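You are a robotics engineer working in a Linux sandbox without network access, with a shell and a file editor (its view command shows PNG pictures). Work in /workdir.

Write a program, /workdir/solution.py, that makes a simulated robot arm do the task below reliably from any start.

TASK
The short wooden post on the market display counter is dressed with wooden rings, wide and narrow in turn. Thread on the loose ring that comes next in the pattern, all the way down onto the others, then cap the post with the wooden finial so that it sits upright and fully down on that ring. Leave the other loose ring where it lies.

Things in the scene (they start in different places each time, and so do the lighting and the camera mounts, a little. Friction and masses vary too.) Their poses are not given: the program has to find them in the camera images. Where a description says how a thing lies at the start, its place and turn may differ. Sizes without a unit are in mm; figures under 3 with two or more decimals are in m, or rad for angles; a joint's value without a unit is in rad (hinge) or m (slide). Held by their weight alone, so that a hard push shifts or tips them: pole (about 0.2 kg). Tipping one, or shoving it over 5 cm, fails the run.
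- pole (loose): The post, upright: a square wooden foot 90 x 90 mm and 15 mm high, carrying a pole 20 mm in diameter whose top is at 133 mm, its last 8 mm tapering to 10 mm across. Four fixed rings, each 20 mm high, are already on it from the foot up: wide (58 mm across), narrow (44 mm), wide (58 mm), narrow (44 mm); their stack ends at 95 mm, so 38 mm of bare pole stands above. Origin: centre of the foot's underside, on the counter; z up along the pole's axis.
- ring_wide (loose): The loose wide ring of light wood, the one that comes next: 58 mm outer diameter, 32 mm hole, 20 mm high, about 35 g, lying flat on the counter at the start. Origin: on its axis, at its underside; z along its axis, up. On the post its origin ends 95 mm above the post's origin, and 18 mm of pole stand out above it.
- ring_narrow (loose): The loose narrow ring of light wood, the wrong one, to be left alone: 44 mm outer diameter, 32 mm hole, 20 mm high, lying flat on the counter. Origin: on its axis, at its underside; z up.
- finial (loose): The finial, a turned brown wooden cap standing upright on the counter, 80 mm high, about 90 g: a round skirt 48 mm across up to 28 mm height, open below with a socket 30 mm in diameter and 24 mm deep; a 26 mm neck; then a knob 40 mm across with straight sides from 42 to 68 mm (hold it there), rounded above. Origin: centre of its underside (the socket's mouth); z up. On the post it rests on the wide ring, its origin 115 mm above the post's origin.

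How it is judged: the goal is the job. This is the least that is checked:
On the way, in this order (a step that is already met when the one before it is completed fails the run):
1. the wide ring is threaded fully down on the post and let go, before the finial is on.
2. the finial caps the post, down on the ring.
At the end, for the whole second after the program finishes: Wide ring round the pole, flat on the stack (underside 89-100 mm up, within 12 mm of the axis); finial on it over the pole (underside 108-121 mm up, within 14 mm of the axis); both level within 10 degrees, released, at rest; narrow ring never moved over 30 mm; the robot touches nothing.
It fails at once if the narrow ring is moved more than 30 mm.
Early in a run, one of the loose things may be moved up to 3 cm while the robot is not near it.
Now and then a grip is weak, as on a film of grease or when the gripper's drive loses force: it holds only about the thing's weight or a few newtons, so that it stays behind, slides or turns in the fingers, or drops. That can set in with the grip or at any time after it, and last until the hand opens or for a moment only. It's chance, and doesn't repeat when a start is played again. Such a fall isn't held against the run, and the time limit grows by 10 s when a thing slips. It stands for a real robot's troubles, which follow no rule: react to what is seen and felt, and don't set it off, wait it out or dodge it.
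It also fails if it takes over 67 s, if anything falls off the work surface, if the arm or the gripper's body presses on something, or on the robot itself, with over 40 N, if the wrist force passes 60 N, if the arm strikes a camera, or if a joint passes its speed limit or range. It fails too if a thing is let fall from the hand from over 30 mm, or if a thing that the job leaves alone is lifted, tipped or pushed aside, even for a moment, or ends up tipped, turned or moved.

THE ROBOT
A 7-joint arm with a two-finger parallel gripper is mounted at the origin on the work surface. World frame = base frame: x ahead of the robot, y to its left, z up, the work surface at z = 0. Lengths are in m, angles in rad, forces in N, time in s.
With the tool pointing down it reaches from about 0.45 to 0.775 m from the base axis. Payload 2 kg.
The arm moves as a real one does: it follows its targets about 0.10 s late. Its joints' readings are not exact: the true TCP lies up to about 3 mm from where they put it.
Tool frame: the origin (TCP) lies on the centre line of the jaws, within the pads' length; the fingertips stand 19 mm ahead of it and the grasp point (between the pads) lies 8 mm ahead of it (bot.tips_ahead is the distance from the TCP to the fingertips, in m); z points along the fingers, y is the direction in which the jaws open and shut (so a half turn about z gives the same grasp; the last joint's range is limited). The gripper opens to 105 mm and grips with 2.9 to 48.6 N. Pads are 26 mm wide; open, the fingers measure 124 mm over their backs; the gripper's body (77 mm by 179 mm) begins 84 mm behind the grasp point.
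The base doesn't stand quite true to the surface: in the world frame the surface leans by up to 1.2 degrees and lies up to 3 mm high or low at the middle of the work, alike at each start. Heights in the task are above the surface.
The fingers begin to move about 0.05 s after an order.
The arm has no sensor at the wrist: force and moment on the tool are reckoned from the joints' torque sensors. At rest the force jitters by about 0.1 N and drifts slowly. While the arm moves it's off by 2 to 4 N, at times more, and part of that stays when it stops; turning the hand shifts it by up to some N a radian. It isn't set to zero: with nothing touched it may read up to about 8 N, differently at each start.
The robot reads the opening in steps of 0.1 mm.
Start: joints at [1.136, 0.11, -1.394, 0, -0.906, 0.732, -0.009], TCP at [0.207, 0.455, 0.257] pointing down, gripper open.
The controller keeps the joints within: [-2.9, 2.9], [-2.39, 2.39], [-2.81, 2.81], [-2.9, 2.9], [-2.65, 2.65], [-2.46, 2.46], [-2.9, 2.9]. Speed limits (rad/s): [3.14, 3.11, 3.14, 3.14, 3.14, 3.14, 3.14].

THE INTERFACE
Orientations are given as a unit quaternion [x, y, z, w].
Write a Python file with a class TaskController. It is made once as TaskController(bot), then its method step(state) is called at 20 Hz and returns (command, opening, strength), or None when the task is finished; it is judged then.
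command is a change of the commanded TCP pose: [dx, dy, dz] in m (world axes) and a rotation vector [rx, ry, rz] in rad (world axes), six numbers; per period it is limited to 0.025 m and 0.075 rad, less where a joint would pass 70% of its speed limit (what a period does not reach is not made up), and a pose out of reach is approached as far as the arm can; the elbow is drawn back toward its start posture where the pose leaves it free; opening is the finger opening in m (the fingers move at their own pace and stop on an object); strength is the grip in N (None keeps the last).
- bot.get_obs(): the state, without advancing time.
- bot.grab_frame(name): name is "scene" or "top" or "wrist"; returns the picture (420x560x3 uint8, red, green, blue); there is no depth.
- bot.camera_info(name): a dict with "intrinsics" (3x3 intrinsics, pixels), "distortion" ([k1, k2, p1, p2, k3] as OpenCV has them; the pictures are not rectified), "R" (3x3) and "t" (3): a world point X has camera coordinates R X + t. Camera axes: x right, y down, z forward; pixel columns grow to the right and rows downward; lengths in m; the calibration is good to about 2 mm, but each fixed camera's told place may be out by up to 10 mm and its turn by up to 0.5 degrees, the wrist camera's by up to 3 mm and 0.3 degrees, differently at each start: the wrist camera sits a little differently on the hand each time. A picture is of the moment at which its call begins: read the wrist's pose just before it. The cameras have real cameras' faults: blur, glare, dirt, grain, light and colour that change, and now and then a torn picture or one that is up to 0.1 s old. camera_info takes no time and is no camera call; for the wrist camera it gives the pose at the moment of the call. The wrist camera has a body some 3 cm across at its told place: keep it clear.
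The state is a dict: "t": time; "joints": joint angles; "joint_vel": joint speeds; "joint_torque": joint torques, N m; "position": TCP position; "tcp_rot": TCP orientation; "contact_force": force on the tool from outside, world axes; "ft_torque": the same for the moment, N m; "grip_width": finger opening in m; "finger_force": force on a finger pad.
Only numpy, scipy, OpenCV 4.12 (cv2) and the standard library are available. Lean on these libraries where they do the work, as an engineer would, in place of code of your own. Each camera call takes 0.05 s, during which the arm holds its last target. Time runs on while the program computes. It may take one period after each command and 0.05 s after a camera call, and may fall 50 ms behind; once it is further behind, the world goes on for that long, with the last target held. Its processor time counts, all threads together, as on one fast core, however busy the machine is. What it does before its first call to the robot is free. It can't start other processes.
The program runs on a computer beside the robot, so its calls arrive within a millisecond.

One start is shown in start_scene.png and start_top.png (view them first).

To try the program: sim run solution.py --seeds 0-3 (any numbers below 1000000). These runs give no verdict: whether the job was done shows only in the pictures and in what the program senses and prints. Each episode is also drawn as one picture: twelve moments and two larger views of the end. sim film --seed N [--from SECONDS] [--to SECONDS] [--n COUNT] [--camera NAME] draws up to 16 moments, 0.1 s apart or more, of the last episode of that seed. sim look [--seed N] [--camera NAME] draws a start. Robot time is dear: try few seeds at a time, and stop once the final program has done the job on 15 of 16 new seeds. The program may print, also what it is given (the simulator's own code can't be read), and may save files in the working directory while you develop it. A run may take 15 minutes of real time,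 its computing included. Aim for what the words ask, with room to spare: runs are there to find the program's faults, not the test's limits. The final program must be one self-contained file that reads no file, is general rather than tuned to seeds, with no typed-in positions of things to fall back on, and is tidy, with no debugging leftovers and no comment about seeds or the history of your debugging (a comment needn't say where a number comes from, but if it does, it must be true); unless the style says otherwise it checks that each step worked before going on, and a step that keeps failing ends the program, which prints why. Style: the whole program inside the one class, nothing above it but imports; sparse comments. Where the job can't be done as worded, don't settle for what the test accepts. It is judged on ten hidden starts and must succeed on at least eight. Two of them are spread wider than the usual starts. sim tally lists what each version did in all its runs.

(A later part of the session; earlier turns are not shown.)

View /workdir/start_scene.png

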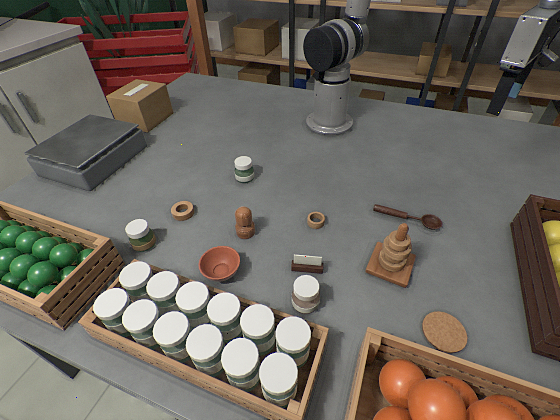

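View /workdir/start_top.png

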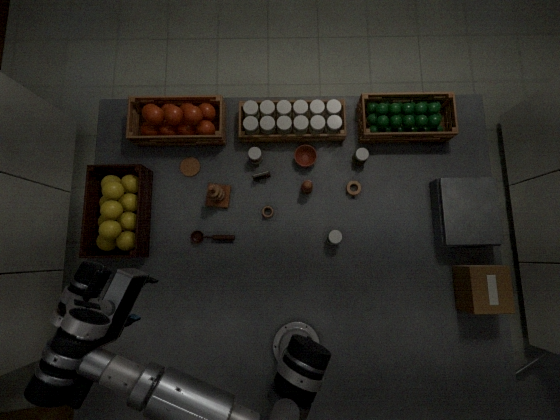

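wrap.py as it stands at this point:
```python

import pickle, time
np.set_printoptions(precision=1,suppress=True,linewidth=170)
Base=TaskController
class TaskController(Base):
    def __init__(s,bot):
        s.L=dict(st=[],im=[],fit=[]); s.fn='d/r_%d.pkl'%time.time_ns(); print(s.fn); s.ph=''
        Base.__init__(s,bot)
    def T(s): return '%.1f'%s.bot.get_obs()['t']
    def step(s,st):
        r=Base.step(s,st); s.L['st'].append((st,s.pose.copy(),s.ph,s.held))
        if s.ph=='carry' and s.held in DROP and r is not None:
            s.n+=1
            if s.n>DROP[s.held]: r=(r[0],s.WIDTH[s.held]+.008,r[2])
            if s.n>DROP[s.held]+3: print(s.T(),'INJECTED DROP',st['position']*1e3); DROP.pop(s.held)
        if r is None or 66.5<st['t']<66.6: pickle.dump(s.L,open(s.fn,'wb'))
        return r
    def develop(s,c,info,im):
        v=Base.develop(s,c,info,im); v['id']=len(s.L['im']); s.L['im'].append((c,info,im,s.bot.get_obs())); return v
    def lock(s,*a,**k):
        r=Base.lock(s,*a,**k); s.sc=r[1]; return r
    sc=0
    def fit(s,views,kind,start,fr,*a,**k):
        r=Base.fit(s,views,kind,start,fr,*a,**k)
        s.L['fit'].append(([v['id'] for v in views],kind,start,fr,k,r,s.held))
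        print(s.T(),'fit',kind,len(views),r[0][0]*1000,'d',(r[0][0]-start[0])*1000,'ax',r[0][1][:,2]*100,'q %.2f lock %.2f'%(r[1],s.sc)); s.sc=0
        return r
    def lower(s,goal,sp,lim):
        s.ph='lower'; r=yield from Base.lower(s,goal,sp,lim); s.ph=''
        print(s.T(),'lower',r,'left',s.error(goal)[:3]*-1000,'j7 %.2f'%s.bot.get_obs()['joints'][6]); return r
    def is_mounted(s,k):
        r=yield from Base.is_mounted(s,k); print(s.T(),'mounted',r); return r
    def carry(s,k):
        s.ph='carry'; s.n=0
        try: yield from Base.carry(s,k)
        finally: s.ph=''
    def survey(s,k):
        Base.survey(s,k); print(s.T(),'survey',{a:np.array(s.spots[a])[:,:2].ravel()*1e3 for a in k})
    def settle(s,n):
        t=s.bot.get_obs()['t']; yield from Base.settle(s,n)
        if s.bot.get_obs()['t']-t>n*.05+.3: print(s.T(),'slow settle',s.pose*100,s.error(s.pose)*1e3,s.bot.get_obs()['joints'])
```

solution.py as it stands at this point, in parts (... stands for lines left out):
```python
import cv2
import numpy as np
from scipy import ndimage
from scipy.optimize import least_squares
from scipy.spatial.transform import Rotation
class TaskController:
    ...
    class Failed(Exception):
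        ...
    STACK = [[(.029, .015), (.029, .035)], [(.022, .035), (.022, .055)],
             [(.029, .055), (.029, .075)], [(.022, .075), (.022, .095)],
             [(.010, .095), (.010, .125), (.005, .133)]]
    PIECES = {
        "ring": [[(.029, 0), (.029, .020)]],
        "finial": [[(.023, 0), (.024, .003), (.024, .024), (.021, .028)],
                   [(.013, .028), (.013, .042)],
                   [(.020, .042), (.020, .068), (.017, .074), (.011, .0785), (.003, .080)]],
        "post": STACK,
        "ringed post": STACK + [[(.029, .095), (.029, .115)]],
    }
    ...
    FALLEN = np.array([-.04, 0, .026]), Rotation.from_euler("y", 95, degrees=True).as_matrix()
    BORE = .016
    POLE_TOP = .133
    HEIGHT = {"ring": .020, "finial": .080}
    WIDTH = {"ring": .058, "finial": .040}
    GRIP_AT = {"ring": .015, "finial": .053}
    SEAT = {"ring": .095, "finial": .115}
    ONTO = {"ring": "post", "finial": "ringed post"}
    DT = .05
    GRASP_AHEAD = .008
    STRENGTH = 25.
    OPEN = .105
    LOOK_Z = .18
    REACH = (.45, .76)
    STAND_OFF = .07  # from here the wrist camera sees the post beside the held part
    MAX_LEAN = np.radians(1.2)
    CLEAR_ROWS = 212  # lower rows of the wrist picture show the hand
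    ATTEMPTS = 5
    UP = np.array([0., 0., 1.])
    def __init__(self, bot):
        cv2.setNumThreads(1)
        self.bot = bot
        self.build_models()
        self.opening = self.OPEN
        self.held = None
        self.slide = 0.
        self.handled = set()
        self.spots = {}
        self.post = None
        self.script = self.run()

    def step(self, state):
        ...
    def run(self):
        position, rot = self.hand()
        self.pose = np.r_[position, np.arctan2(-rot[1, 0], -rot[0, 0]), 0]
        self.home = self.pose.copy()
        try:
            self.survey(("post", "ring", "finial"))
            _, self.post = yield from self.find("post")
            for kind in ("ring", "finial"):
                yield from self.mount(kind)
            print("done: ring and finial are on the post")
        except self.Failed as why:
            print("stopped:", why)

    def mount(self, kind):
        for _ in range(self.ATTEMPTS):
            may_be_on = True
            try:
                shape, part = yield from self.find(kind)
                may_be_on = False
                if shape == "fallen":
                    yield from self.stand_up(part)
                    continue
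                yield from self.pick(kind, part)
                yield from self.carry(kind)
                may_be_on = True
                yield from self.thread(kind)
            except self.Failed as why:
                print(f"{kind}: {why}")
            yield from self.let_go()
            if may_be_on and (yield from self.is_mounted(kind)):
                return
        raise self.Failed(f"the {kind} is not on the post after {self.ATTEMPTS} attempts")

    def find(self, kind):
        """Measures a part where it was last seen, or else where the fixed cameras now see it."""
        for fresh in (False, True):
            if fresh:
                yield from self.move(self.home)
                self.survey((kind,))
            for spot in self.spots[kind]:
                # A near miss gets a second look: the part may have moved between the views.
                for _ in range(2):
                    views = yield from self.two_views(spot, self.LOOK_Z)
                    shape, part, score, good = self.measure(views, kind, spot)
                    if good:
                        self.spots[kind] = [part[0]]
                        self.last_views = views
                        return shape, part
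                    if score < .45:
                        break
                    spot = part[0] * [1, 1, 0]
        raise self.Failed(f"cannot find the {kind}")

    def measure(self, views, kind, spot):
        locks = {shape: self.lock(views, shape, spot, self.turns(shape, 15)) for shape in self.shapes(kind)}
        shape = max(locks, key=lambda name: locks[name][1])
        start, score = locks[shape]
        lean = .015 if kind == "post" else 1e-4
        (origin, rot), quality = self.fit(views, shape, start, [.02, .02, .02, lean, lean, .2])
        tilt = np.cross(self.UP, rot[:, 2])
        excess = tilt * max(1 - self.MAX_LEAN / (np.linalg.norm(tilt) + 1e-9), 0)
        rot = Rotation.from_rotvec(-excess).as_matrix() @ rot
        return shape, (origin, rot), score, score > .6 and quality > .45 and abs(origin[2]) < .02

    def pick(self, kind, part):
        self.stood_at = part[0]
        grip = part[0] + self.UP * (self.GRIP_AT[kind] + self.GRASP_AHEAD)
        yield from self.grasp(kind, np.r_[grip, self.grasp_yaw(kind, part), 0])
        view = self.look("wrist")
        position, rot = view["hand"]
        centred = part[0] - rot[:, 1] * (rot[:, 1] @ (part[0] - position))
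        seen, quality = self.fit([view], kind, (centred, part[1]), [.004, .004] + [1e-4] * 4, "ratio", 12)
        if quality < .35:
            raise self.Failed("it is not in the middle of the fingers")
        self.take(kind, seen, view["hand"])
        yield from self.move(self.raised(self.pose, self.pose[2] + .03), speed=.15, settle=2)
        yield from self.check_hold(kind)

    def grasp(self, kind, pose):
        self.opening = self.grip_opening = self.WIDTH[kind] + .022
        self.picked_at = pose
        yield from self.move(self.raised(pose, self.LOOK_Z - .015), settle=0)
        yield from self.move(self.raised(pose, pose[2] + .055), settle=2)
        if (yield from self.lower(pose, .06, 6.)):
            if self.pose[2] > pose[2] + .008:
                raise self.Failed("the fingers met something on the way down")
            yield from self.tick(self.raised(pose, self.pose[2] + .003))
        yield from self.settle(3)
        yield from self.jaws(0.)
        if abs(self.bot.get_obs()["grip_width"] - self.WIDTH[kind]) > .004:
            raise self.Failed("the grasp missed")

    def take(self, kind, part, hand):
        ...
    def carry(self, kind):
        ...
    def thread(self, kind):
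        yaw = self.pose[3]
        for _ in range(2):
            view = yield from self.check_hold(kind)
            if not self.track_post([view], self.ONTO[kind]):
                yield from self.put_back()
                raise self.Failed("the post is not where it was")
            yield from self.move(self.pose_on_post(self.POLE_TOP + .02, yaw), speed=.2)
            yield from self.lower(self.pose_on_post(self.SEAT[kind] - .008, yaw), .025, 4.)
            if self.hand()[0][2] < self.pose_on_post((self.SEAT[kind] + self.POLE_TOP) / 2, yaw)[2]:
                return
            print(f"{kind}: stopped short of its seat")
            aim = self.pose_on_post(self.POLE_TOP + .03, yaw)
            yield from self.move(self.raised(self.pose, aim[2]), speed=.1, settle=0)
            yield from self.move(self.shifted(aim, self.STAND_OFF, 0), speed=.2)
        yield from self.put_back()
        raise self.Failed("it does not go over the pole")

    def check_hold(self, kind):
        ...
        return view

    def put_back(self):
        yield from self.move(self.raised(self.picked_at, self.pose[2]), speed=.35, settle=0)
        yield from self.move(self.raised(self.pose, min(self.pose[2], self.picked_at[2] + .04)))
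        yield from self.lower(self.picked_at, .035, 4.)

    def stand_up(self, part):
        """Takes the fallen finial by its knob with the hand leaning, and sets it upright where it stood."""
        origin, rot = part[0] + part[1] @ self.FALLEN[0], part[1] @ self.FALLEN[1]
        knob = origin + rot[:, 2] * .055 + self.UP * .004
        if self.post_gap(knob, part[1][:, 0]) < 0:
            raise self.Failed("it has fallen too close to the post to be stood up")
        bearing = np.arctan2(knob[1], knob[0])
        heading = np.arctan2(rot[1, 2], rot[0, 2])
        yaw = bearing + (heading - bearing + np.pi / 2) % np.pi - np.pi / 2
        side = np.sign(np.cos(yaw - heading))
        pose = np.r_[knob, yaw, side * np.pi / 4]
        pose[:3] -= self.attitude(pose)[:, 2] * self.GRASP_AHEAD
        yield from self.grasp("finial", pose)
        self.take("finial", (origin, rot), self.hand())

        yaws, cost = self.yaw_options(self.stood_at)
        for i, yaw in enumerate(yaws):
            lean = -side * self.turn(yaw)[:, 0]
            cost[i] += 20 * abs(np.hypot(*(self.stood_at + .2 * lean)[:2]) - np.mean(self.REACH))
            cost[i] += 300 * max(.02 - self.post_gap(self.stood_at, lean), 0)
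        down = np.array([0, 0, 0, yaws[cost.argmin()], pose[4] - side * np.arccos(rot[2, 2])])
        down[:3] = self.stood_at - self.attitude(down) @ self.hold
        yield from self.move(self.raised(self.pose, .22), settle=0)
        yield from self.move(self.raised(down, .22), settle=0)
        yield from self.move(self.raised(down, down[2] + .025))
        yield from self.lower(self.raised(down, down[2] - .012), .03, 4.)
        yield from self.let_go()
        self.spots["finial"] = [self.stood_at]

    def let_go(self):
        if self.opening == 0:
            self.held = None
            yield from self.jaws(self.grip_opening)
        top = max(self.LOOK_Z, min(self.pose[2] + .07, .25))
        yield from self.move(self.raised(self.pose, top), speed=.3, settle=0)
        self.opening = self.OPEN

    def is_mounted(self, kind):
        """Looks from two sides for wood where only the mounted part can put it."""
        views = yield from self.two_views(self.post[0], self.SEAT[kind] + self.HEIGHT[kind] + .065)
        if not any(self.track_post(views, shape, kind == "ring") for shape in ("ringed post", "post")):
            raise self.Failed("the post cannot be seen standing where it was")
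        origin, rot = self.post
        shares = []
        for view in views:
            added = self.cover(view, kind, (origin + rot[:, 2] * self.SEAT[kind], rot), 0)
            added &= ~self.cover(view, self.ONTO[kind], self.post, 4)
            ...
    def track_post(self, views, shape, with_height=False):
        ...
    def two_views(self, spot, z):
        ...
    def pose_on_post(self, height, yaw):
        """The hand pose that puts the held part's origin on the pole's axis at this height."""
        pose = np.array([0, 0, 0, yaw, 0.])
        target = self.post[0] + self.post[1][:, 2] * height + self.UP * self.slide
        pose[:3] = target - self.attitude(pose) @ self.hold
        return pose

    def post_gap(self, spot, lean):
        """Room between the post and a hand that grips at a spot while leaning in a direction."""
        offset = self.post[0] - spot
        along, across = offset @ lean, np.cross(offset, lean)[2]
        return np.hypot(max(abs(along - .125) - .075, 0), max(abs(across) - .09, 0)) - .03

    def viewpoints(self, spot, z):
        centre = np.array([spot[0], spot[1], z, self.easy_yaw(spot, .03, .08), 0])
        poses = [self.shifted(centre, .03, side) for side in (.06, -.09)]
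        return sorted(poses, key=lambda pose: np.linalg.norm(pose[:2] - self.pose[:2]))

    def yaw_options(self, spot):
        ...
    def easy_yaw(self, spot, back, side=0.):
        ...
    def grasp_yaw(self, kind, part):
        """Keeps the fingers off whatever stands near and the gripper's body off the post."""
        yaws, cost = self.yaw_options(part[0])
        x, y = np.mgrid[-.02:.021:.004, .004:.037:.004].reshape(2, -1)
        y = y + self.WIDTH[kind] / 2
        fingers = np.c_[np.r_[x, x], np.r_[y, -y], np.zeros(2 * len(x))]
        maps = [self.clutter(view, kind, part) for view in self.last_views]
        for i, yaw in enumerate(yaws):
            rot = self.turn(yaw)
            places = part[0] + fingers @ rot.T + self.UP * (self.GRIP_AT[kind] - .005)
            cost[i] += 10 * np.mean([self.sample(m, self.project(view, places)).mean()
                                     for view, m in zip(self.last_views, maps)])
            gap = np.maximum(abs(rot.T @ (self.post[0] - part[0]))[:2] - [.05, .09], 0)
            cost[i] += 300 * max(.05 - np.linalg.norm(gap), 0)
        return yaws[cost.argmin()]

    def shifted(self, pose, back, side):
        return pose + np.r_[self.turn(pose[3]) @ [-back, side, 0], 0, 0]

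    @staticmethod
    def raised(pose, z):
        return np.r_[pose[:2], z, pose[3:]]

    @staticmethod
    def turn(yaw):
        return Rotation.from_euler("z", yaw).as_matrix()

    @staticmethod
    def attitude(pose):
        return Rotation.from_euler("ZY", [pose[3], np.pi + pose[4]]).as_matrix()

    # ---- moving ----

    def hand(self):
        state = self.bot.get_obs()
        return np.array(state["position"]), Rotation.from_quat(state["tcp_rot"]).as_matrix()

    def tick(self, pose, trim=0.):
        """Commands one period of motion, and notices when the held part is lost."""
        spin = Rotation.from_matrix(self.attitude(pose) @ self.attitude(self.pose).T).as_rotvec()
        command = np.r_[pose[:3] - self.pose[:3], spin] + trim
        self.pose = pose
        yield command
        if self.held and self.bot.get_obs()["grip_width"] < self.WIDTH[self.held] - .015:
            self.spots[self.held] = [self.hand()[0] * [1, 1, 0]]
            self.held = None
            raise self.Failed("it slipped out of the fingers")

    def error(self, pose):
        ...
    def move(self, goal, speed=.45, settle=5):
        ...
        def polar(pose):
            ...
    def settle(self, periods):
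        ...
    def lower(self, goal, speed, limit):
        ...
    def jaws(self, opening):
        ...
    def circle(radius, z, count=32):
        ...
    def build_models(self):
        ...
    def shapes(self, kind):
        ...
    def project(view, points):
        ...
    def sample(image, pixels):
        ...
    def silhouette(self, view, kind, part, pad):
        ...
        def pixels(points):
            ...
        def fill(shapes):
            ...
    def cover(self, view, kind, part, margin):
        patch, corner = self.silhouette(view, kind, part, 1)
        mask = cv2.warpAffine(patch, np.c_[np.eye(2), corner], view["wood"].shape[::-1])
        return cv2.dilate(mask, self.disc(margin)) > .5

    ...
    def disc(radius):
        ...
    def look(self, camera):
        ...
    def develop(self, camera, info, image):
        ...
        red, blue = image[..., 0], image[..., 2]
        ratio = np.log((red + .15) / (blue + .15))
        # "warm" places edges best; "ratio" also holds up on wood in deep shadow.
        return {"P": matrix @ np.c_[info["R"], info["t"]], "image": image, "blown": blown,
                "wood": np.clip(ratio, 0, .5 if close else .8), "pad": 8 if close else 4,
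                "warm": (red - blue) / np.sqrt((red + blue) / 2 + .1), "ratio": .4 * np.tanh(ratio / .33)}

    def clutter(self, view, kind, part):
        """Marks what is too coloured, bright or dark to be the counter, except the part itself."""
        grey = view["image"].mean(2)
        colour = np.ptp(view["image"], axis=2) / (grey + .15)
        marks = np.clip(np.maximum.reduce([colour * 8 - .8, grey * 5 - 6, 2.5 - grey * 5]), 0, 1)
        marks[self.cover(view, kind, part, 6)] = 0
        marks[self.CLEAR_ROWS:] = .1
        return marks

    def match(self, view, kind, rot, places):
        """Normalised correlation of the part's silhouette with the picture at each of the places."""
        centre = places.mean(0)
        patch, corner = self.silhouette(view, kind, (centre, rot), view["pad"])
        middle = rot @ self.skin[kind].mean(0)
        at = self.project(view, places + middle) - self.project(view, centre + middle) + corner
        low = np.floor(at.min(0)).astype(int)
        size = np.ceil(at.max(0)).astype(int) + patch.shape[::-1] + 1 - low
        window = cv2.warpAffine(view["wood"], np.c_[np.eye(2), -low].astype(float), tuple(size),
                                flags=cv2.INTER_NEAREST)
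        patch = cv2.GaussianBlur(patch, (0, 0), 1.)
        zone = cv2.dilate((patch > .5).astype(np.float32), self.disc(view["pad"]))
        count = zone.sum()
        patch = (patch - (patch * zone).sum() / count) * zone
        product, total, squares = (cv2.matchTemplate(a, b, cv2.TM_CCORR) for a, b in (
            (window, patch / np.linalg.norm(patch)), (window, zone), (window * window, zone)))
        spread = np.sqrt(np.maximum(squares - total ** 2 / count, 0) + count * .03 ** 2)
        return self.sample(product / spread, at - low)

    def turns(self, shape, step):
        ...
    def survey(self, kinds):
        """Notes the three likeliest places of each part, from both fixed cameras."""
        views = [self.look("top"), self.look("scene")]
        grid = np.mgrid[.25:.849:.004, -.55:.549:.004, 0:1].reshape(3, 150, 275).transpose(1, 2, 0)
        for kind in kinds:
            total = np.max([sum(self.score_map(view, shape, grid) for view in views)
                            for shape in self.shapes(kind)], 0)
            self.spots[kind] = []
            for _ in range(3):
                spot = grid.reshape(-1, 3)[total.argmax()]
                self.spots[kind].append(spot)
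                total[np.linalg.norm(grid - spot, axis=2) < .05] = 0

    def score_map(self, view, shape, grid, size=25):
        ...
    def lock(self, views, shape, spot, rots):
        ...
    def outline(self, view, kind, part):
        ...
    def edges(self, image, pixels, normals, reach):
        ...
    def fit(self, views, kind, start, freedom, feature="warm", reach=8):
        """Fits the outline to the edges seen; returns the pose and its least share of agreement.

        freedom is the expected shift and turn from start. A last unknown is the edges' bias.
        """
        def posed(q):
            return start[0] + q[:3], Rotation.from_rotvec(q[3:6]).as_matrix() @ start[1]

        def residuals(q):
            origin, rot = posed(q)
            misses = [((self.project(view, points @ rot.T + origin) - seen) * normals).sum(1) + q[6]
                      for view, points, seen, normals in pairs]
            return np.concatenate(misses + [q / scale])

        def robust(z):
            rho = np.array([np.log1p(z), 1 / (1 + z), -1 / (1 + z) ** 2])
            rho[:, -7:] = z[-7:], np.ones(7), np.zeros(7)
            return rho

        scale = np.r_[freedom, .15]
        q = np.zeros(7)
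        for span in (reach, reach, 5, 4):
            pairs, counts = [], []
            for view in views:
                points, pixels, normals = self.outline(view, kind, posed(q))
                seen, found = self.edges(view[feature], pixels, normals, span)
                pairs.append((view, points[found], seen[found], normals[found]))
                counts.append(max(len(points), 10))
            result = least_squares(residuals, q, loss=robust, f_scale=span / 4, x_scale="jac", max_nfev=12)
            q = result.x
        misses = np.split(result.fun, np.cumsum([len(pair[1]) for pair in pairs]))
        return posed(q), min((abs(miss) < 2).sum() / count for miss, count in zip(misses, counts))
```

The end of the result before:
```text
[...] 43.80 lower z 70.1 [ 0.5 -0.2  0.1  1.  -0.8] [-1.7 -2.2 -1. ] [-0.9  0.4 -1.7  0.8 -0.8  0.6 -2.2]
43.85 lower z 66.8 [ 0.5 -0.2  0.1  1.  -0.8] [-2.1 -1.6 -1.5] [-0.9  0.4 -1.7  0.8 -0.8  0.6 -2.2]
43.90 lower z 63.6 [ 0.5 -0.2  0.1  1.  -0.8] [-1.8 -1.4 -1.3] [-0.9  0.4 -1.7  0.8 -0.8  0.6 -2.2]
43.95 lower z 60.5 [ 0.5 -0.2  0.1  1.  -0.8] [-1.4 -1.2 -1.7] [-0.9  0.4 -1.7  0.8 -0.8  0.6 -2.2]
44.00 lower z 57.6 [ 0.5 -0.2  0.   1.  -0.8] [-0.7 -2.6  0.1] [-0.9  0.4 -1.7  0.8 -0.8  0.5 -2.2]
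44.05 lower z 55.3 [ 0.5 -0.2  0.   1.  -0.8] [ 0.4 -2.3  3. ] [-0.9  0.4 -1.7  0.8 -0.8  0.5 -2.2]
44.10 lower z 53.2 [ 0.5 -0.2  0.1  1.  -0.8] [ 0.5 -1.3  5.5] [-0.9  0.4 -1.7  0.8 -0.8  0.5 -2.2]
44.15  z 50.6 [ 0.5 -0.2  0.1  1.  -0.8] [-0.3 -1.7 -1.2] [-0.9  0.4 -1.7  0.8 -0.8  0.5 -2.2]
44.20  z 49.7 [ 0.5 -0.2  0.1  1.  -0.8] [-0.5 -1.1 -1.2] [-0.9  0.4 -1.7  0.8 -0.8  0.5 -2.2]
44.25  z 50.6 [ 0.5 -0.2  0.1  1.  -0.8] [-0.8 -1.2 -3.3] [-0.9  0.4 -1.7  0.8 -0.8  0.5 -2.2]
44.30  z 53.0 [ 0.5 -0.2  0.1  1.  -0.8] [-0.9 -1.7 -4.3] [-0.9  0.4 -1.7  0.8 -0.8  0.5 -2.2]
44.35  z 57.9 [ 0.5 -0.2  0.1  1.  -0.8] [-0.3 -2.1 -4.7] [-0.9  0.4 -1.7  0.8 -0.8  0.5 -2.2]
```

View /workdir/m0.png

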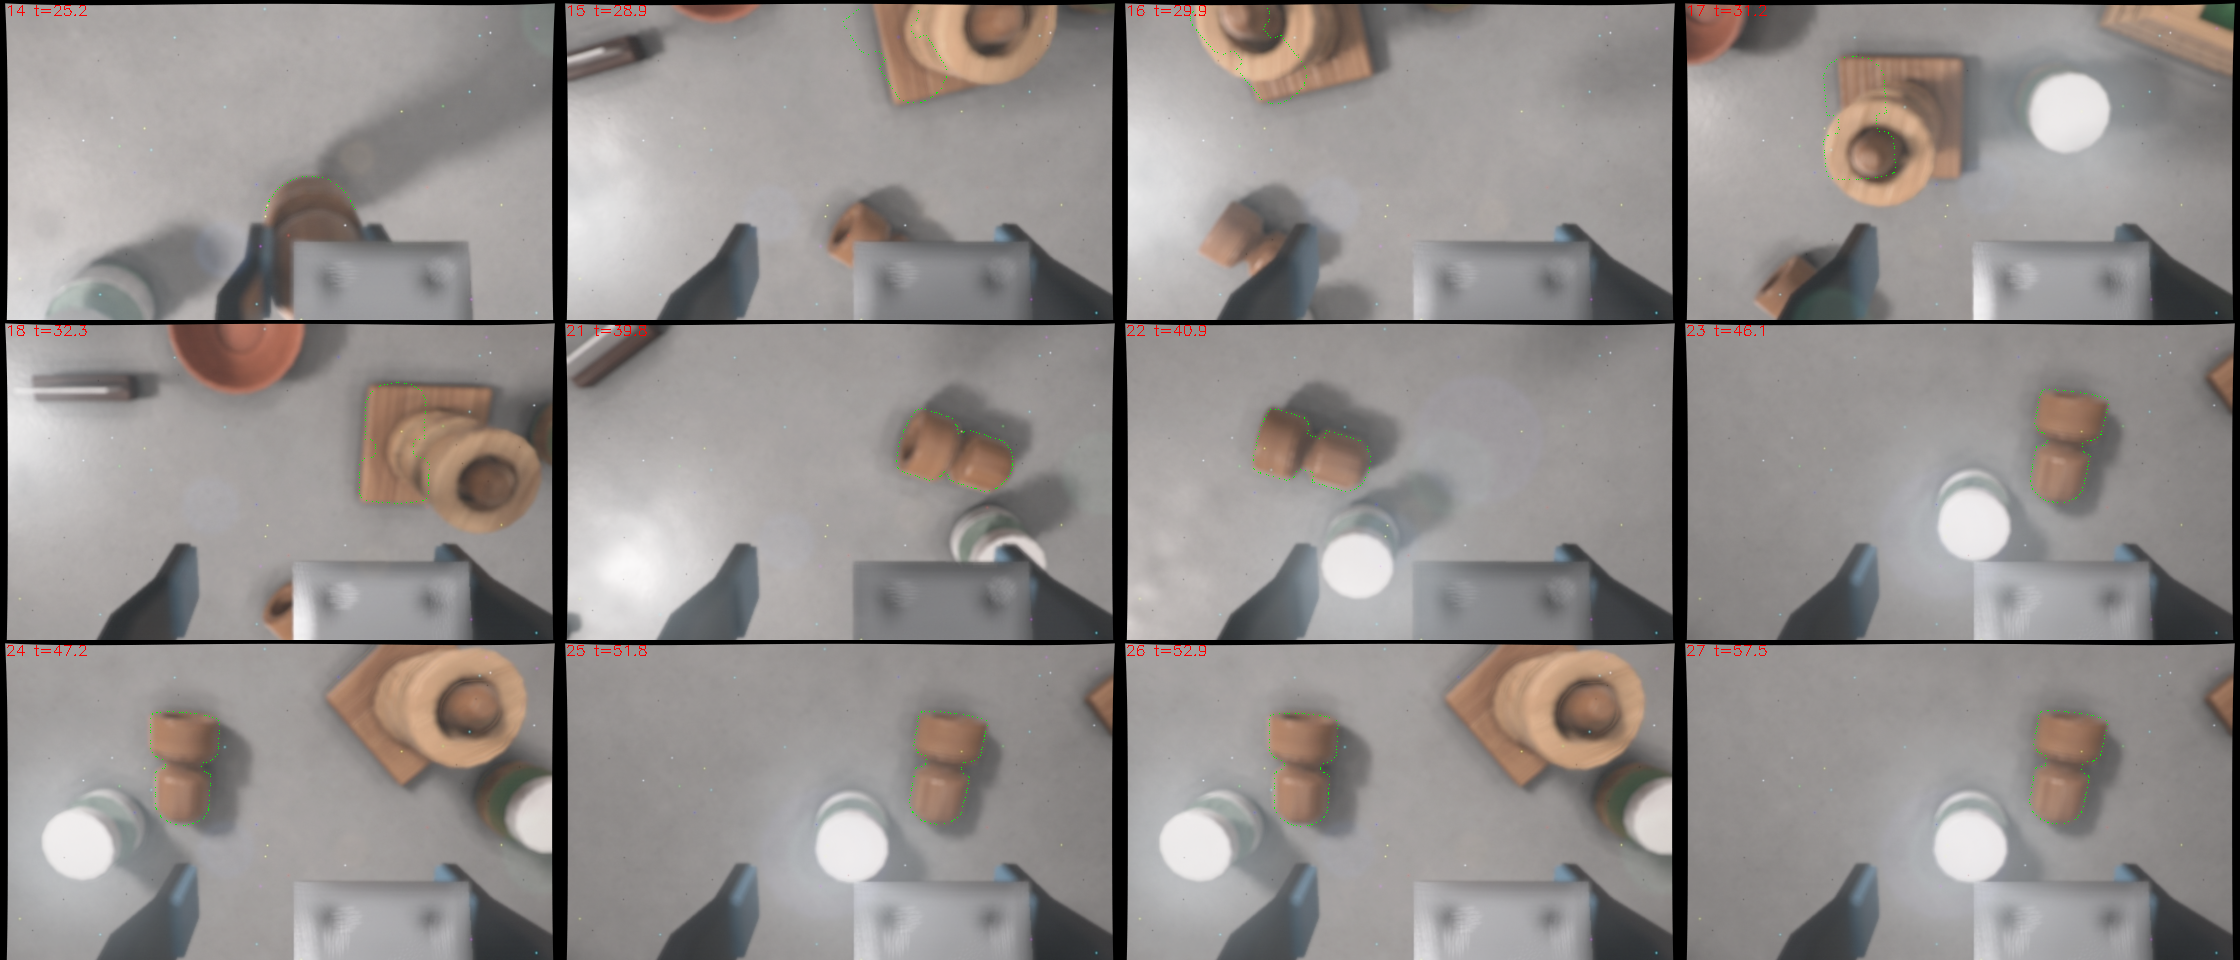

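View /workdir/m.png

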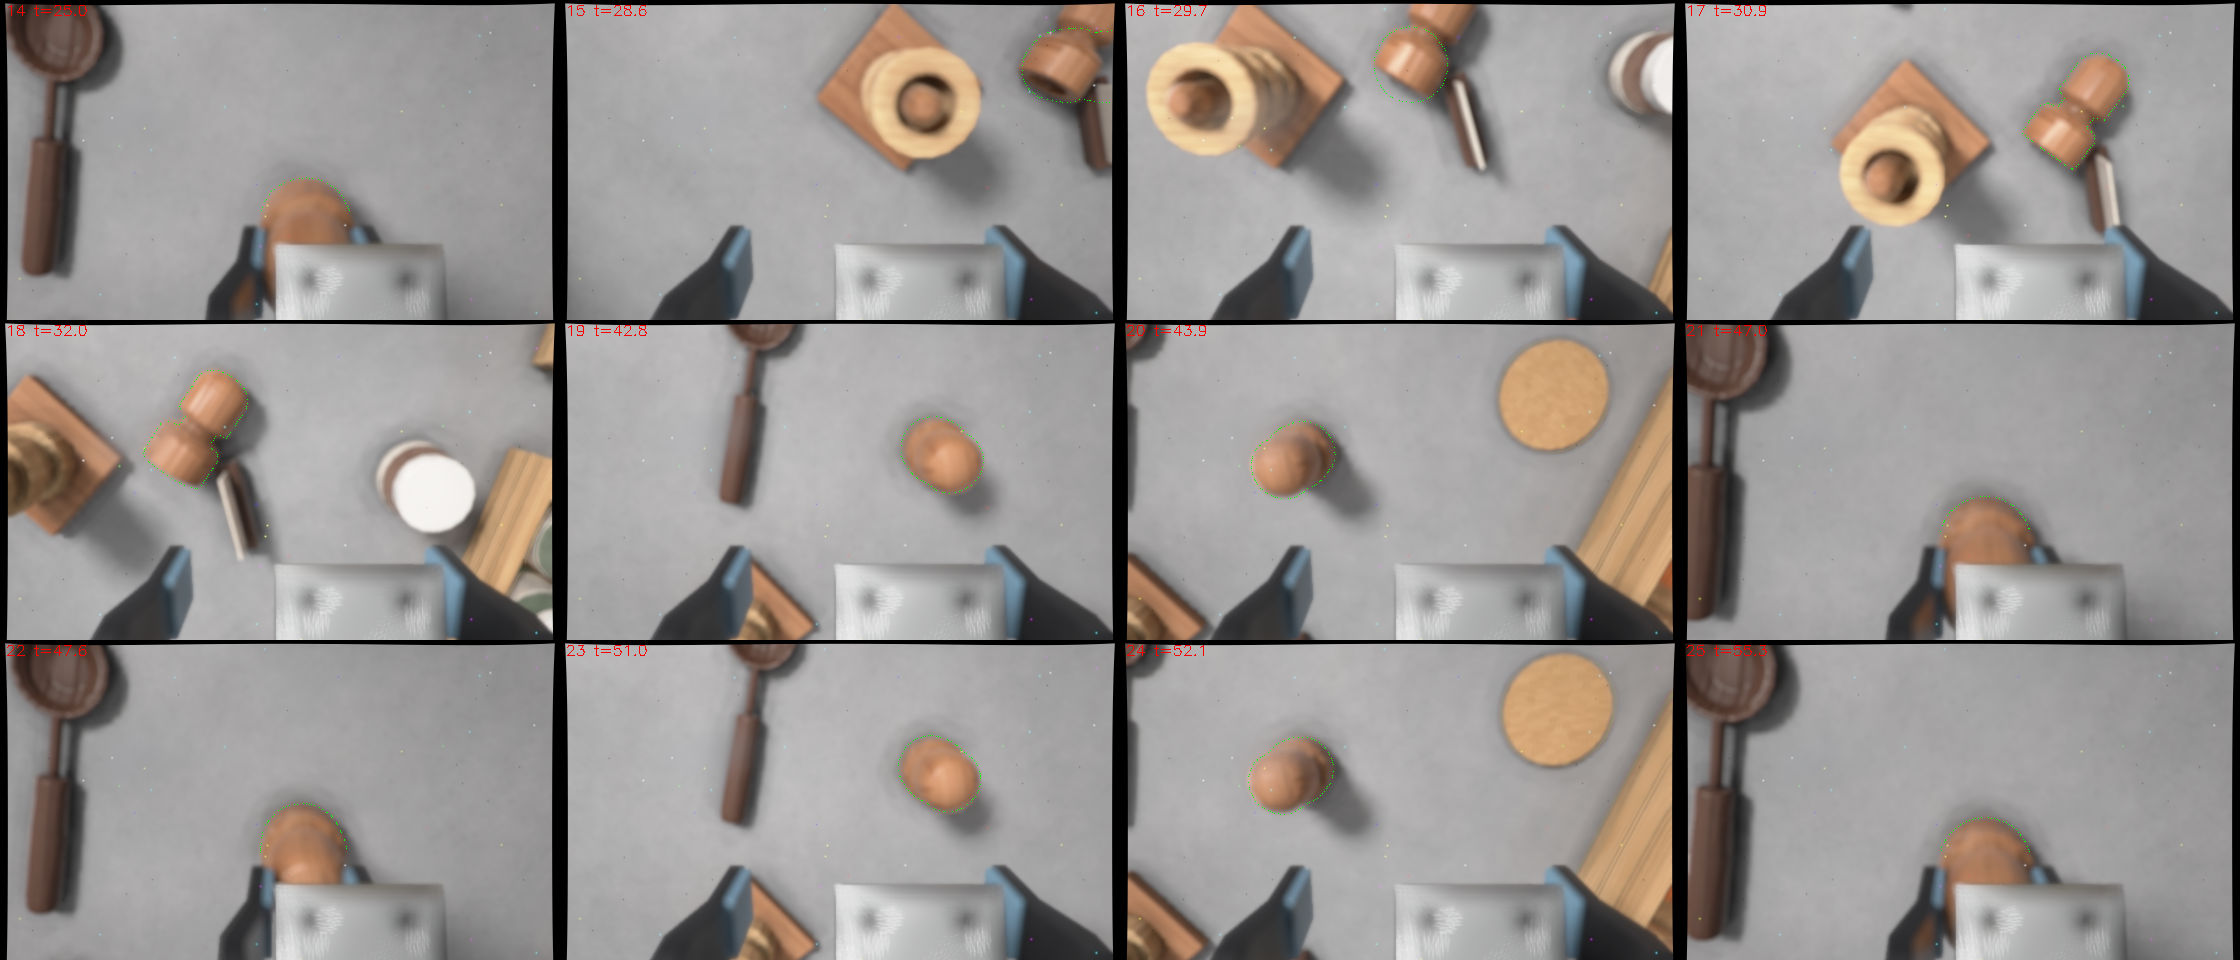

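```bash
cd /workdir; python3 - <<'E'
s=open('solution.py').read()
def rep(a,b):
    global s
    assert s.count(a)==1,a
    s=s.replace(a,b)
def between(a,b,new):
    global s
    i=s.index(a); j=s.index(b,i); s=s[:i]+new+s[j:]
between('    def stand_up(','    def let_go(','''    def stand_up(self, part):
        """Lays the fallen finial on a clear patch, takes it again with the hand leaning and rights it."""
        origin, rot = part[0] + part[1] @ self.FALLEN[0], part[1] @ self.FALLEN[1]
        knob = origin + rot[:, 2] * .055 + self.UP * .004
        bearing, heading = np.arctan2(knob[1], knob[0]), np.arctan2(rot[1, 2], rot[0, 2])
        twist = (heading - bearing + np.pi / 2) % np.pi - np.pi / 2
        side = np.sign(np.cos(bearing + twist - heading))
        if self.body_gap(knob, bearing + twist) < .025:
            raise self.Failed("it has fallen too close to the post to be taken")
        yield from self.grasp("finial", self.gripping(knob, bearing + twist, 0))
        self.take("finial", (origin, rot), self.hand())

        spot, yaw = self.clear_patch(np.copysign(np.pi / 2, twist))
        knob = spot + self.UP * (knob[2] - self.post[0][2])
        yield from self.move(self.raised(self.pose, self.LOOK_Z), settle=0)
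        yield from self.move(self.raised(self.gripping(knob, yaw, 0), self.LOOK_Z), settle=0)
        yield from self.set_down(self.gripping(knob, yaw, 0))
        position, rot = self.hand()
        lying = position + rot @ self.hold, rot @ self.hold_rot
        knob = lying[0] + lying[1][:, 2] * .055 + self.UP * .004
        yield from self.release()
        yield from self.move(self.gripping(knob, yaw, side * np.pi / 4), settle=3)
        yield from self.close_on("finial")
        self.take("finial", lying, self.hand())

        upright = np.r_[0, 0, 0, yaw, side * (np.pi / 4 - np.arccos(self.FALLEN[1][2, 2]))]
        spot[2] = lying[0][2] - self.FALLEN[0][2]
        upright[:3] = spot - self.attitude(upright) @ self.hold
        yield from self.move(self.raised(self.pose, upright[2] + .04), settle=0)
        yield from self.move(self.raised(upright, upright[2] + .04), settle=0)
        yield from self.set_down(upright)
        self.spots["finial"] = [spot]

    def set_down(self, pose):
        yield from self.move(self.raised(pose, pose[2] + .03), settle=3)
        yield from self.lower(self.raised(pose, pose[2] - .015), .035, 4.)

    def release(self):
        self.held = None
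        yield from self.jaws(self.grip_opening)

''')
rep('''            self.held = None
            yield from self.jaws(self.grip_opening)
        top''','''            yield from self.release()
        top''')
rep('''                    yield from self.stand_up(part)
                    continue
                yield from self.pick(kind, part)
                yield from self.carry(kind)
                may_be_on = True
                yield from self.thread(kind)
''','''                    yield from self.stand_up(part)
                else:
                    yield from self.pick(kind, part)
                    yield from self.carry(kind)
                    may_be_on = True
                    yield from self.thread(kind)
''')
rep('''        self.stood_at = part[0]
        grip = part[0] + self.UP * (self.GRIP_AT[kind] + self.GRASP_AHEAD)
        yield from self.grasp(kind, np.r_[grip, self.grasp_yaw(kind, part), 0])
''','''        point = part[0] + self.UP * self.GRIP_AT[kind]
        yield from self.grasp(kind, self.gripping(point, self.grasp_yaw(kind, part), 0))
''')
rep('''        yield from self.check_hold(kind)

    def grasp''','''        yield from self.check_hold(kind)
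        if self.bot.get_obs()["finger_force"] < self.STRENGTH / 3:
            yield from self.put_back()
            raise self.Failed("the grip is too weak to carry it")

    def grasp''')
rep('''        yield from self.settle(3)
        yield from self.jaws(0.)
''','''        yield from self.settle(3)
        yield from self.close_on(kind)

    def close_on(self, kind):
        yield from self.jaws(0.)
''')
between('    def post_gap(','    def viewpoints(','''    def gripping(self, point, yaw, pitch):
        pose = np.r_[point, yaw, pitch]
        pose[:3] -= self.attitude(pose)[:, 2] * self.GRASP_AHEAD
        return pose

    def body_gap(self, spot, yaw, half_size=(.05, .09)):
        """Distance from the post's axis to the gripper's body, seen from above."""
        offset = self.turn(yaw).T @ (self.post[0] - spot)
        return np.linalg.norm(np.maximum(abs(offset[:2]) - half_size, 0))

    def clear_patch(self, twist):
        """The place and yaw with most room for a hand that leans to either side."""
        marks = self.clutter(self.overview, 41)
        x, y = np.mgrid[-.2:.201:.005, -.1:.101:.005].reshape(2, -1)
        weights = 8. * (np.hypot(x, y) < .07) + ((abs(x) < .14) | (abs(y) < .035))
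        options = []
        for radius in np.arange(.50, .67, .02):
            for bearing in np.arange(-.7, .71, .04):
                spot = self.turn(bearing)[:, 0] * radius + self.UP * self.post[0][2]
                places = spot + np.c_[x, y, np.full(len(x), .03)] @ self.turn(bearing + twist).T
                cost = np.average(self.sample(marks, self.project(self.overview, places)), weights=weights)
                cost += 10 * max(.06 - self.body_gap(spot, bearing + twist, (.2, .09)), 0)
                cost += .03 * np.linalg.norm(spot - self.post[0])
                options.append((cost, spot, bearing + twist))
        return min(options, key=lambda option: option[0])[1:]

''')
rep('''            gap = np.maximum(abs(rot.T @ (self.post[0] - part[0]))[:2] - [.05, .09], 0)
            cost[i] += 300 * max(.05 - np.linalg.norm(gap), 0)
''','''            cost[i] += 300 * max(.05 - self.body_gap(part[0], yaw), 0)
''')
rep('''        maps = [self.clutter(view, kind, part) for view in self.last_views]
''','''        maps = [self.clutter(view, 201) * ~self.cover(view, kind, part, 6) for view in self.last_views]
        for marks in maps:
            marks[self.CLEAR_ROWS:] = .1
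''')
between('    def clutter(','    def match(','''    @staticmethod
    def clutter(view, window):
        """Marks what is too coloured, bright or dark to be the counter."""
        grey = view["image"].mean(2)
        colour = np.ptp(view["image"], axis=2) / (grey + .15)
        grey = grey * 80 / (cv2.medianBlur(np.clip(grey * 80, 0, 255).astype(np.uint8), window) + 1.)
        return np.clip(np.maximum.reduce([colour * 8 - .8, grey * 8 - 9, 2.5 - grey * 5]), 0, 1)

''')
rep('''            self.survey(("post", "ring", "finial"))''','''            self.overview = self.survey(("post", "ring", "finial"))''')
rep('''        self.home = self.pose.copy()
''','')
rep('''                total[np.linalg.norm(grid - spot, axis=2) < .05] = 0
''','''                total[np.linalg.norm(grid - spot, axis=2) < .05] = 0
        return views[0]
''')
rep('from both fixed cameras."""','from both fixed cameras; returns the top view."""')
rep('''                yield from self.move(self.home)
''','''                yield from self.stand_aside()
''')
rep('''    def measure(self, views, kind, spot):
''','''    def stand_aside(self):
        """Swings the arm away so that the fixed cameras see what lay under it."""
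        bearing = np.arctan2(self.pose[1], self.pose[0])
        swing = .8 if bearing < .3 else -.8
        position = self.turn(bearing + swing)[:2, 0] * .5
        yield from self.move(np.r_[position, .25, self.pose[3] + swing, 0], settle=2)

    def measure(self, views, kind, spot):
        if kind != "post":
            views = [dict(view, wood=view["wood"] * ~self.cover(view, self.ONTO[kind], self.post, 3))
                     for view in views]
''')
rep('''            self.spots[self.held] = [self.hand()[0] * [1, 1, 0]]
''','''            # From low down it lands under the hand; from higher up it may bounce anywhere.
            position = self.hand()[0]
            self.spots[self.held] = [position * [1, 1, 0]] if position[2] < self.picked_at[2] + .06 else []
''')
rep("(abs(miss) < 2).sum()","(abs(miss) < 2.5).sum()")
rep('''        patch, corner = self.silhouette(view, kind, part, 1)
''','''        patch, corner = self.silhouette(view, kind, part, 1)
''')
open('solution.py','w').write(s)
s=open('wrap.py').read()
rep("Base.survey(s,k); print","r=Base.survey(s,k); print")
rep("for a in k})","for a in k}); return r")
s+='''    def clear_patch(s,t):
        r=Base.clear_patch(s,t); print(s.T(),'patch',r[0]*1e3,r[1]); return r
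'''
open('wrap.py','w').write(s)
E
cat > ev3.py <<'E'
import pickle,cv2,numpy as np,glob,time
from solution import TaskController as T
s=T.__new__(T); s.build_models(); s.handled=set(); ims=[];w=[]
for f in sorted(glob.glob('d/r_*.pkl'))[:9]:
    L=pickle.load(open(f,'rb')); s.overview=s.develop(*L['im'][0][:3]); s.post=[x for x in L['fit'] if x[1]=='post'][-1][5][0]
    t=time.process_time(); spot,yaw=s.clear_patch(np.pi/2); print(spot,time.process_time()-t)
    m=s.clutter(s.overview,41); d=np.clip(s.overview['image'][...,::-1]*90,0,255); d[...,0]=np.maximum(d[...,0],m*255); d=d.astype('u1').copy()
    cv2.polylines(d,[s.project(s.overview,spot+np.array([[.14,.09,.03],[.14,-.09,.03],[-.14,-.09,.03],[-.14,.09,.03]])@s.turn(yaw).T).astype('i4')],True,(0,255,0))
    ims.append(cv2.resize(d[110:290,140:420],None,fx=2,fy=2))
    v=s.develop(*L['im'][5][:3]); m=s.clutter(v,201); d=np.clip(v['image'][...,::-1]*90,0,255); d[...,0]=np.maximum(d[...,0],m*255); w.append(d[:212].astype('u1'))
cv2.imwrite('m.png',np.vstack([np.hstack(x[i:i+3]) for x in (ims,w) for i in (0,3,6)]))
E
OMP_NUM_THREADS=1 python3 ev3.py
```

View /workdir/m.png

```text
[ 0.46841908  0.3068934  -0.00193107] 0.20546440499999996
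[ 3.82421094e-01 -3.22108844e-01  2.31167917e-04] 0.18671254500000012
[ 0.50460464 -0.3602418  -0.0027659 ] 0.16185290900000004
[ 0.53177938 -0.31876431 -0.00210095] 0.1233230970000001
[ 0.51860684 -0.33977484 -0.00278756] 0.20993385099999995
[ 0.53177938 -0.31876431 -0.00160586] 0.20445935000000004
[ 0.519896   -0.01039931 -0.00628418] 0.20981738900000035
[ 0.48979518  0.38013245 -0.00397017] 0.20819630999999994
[ 0.38242109 -0.32210884 -0.00377769] 0.20921281300000016
```

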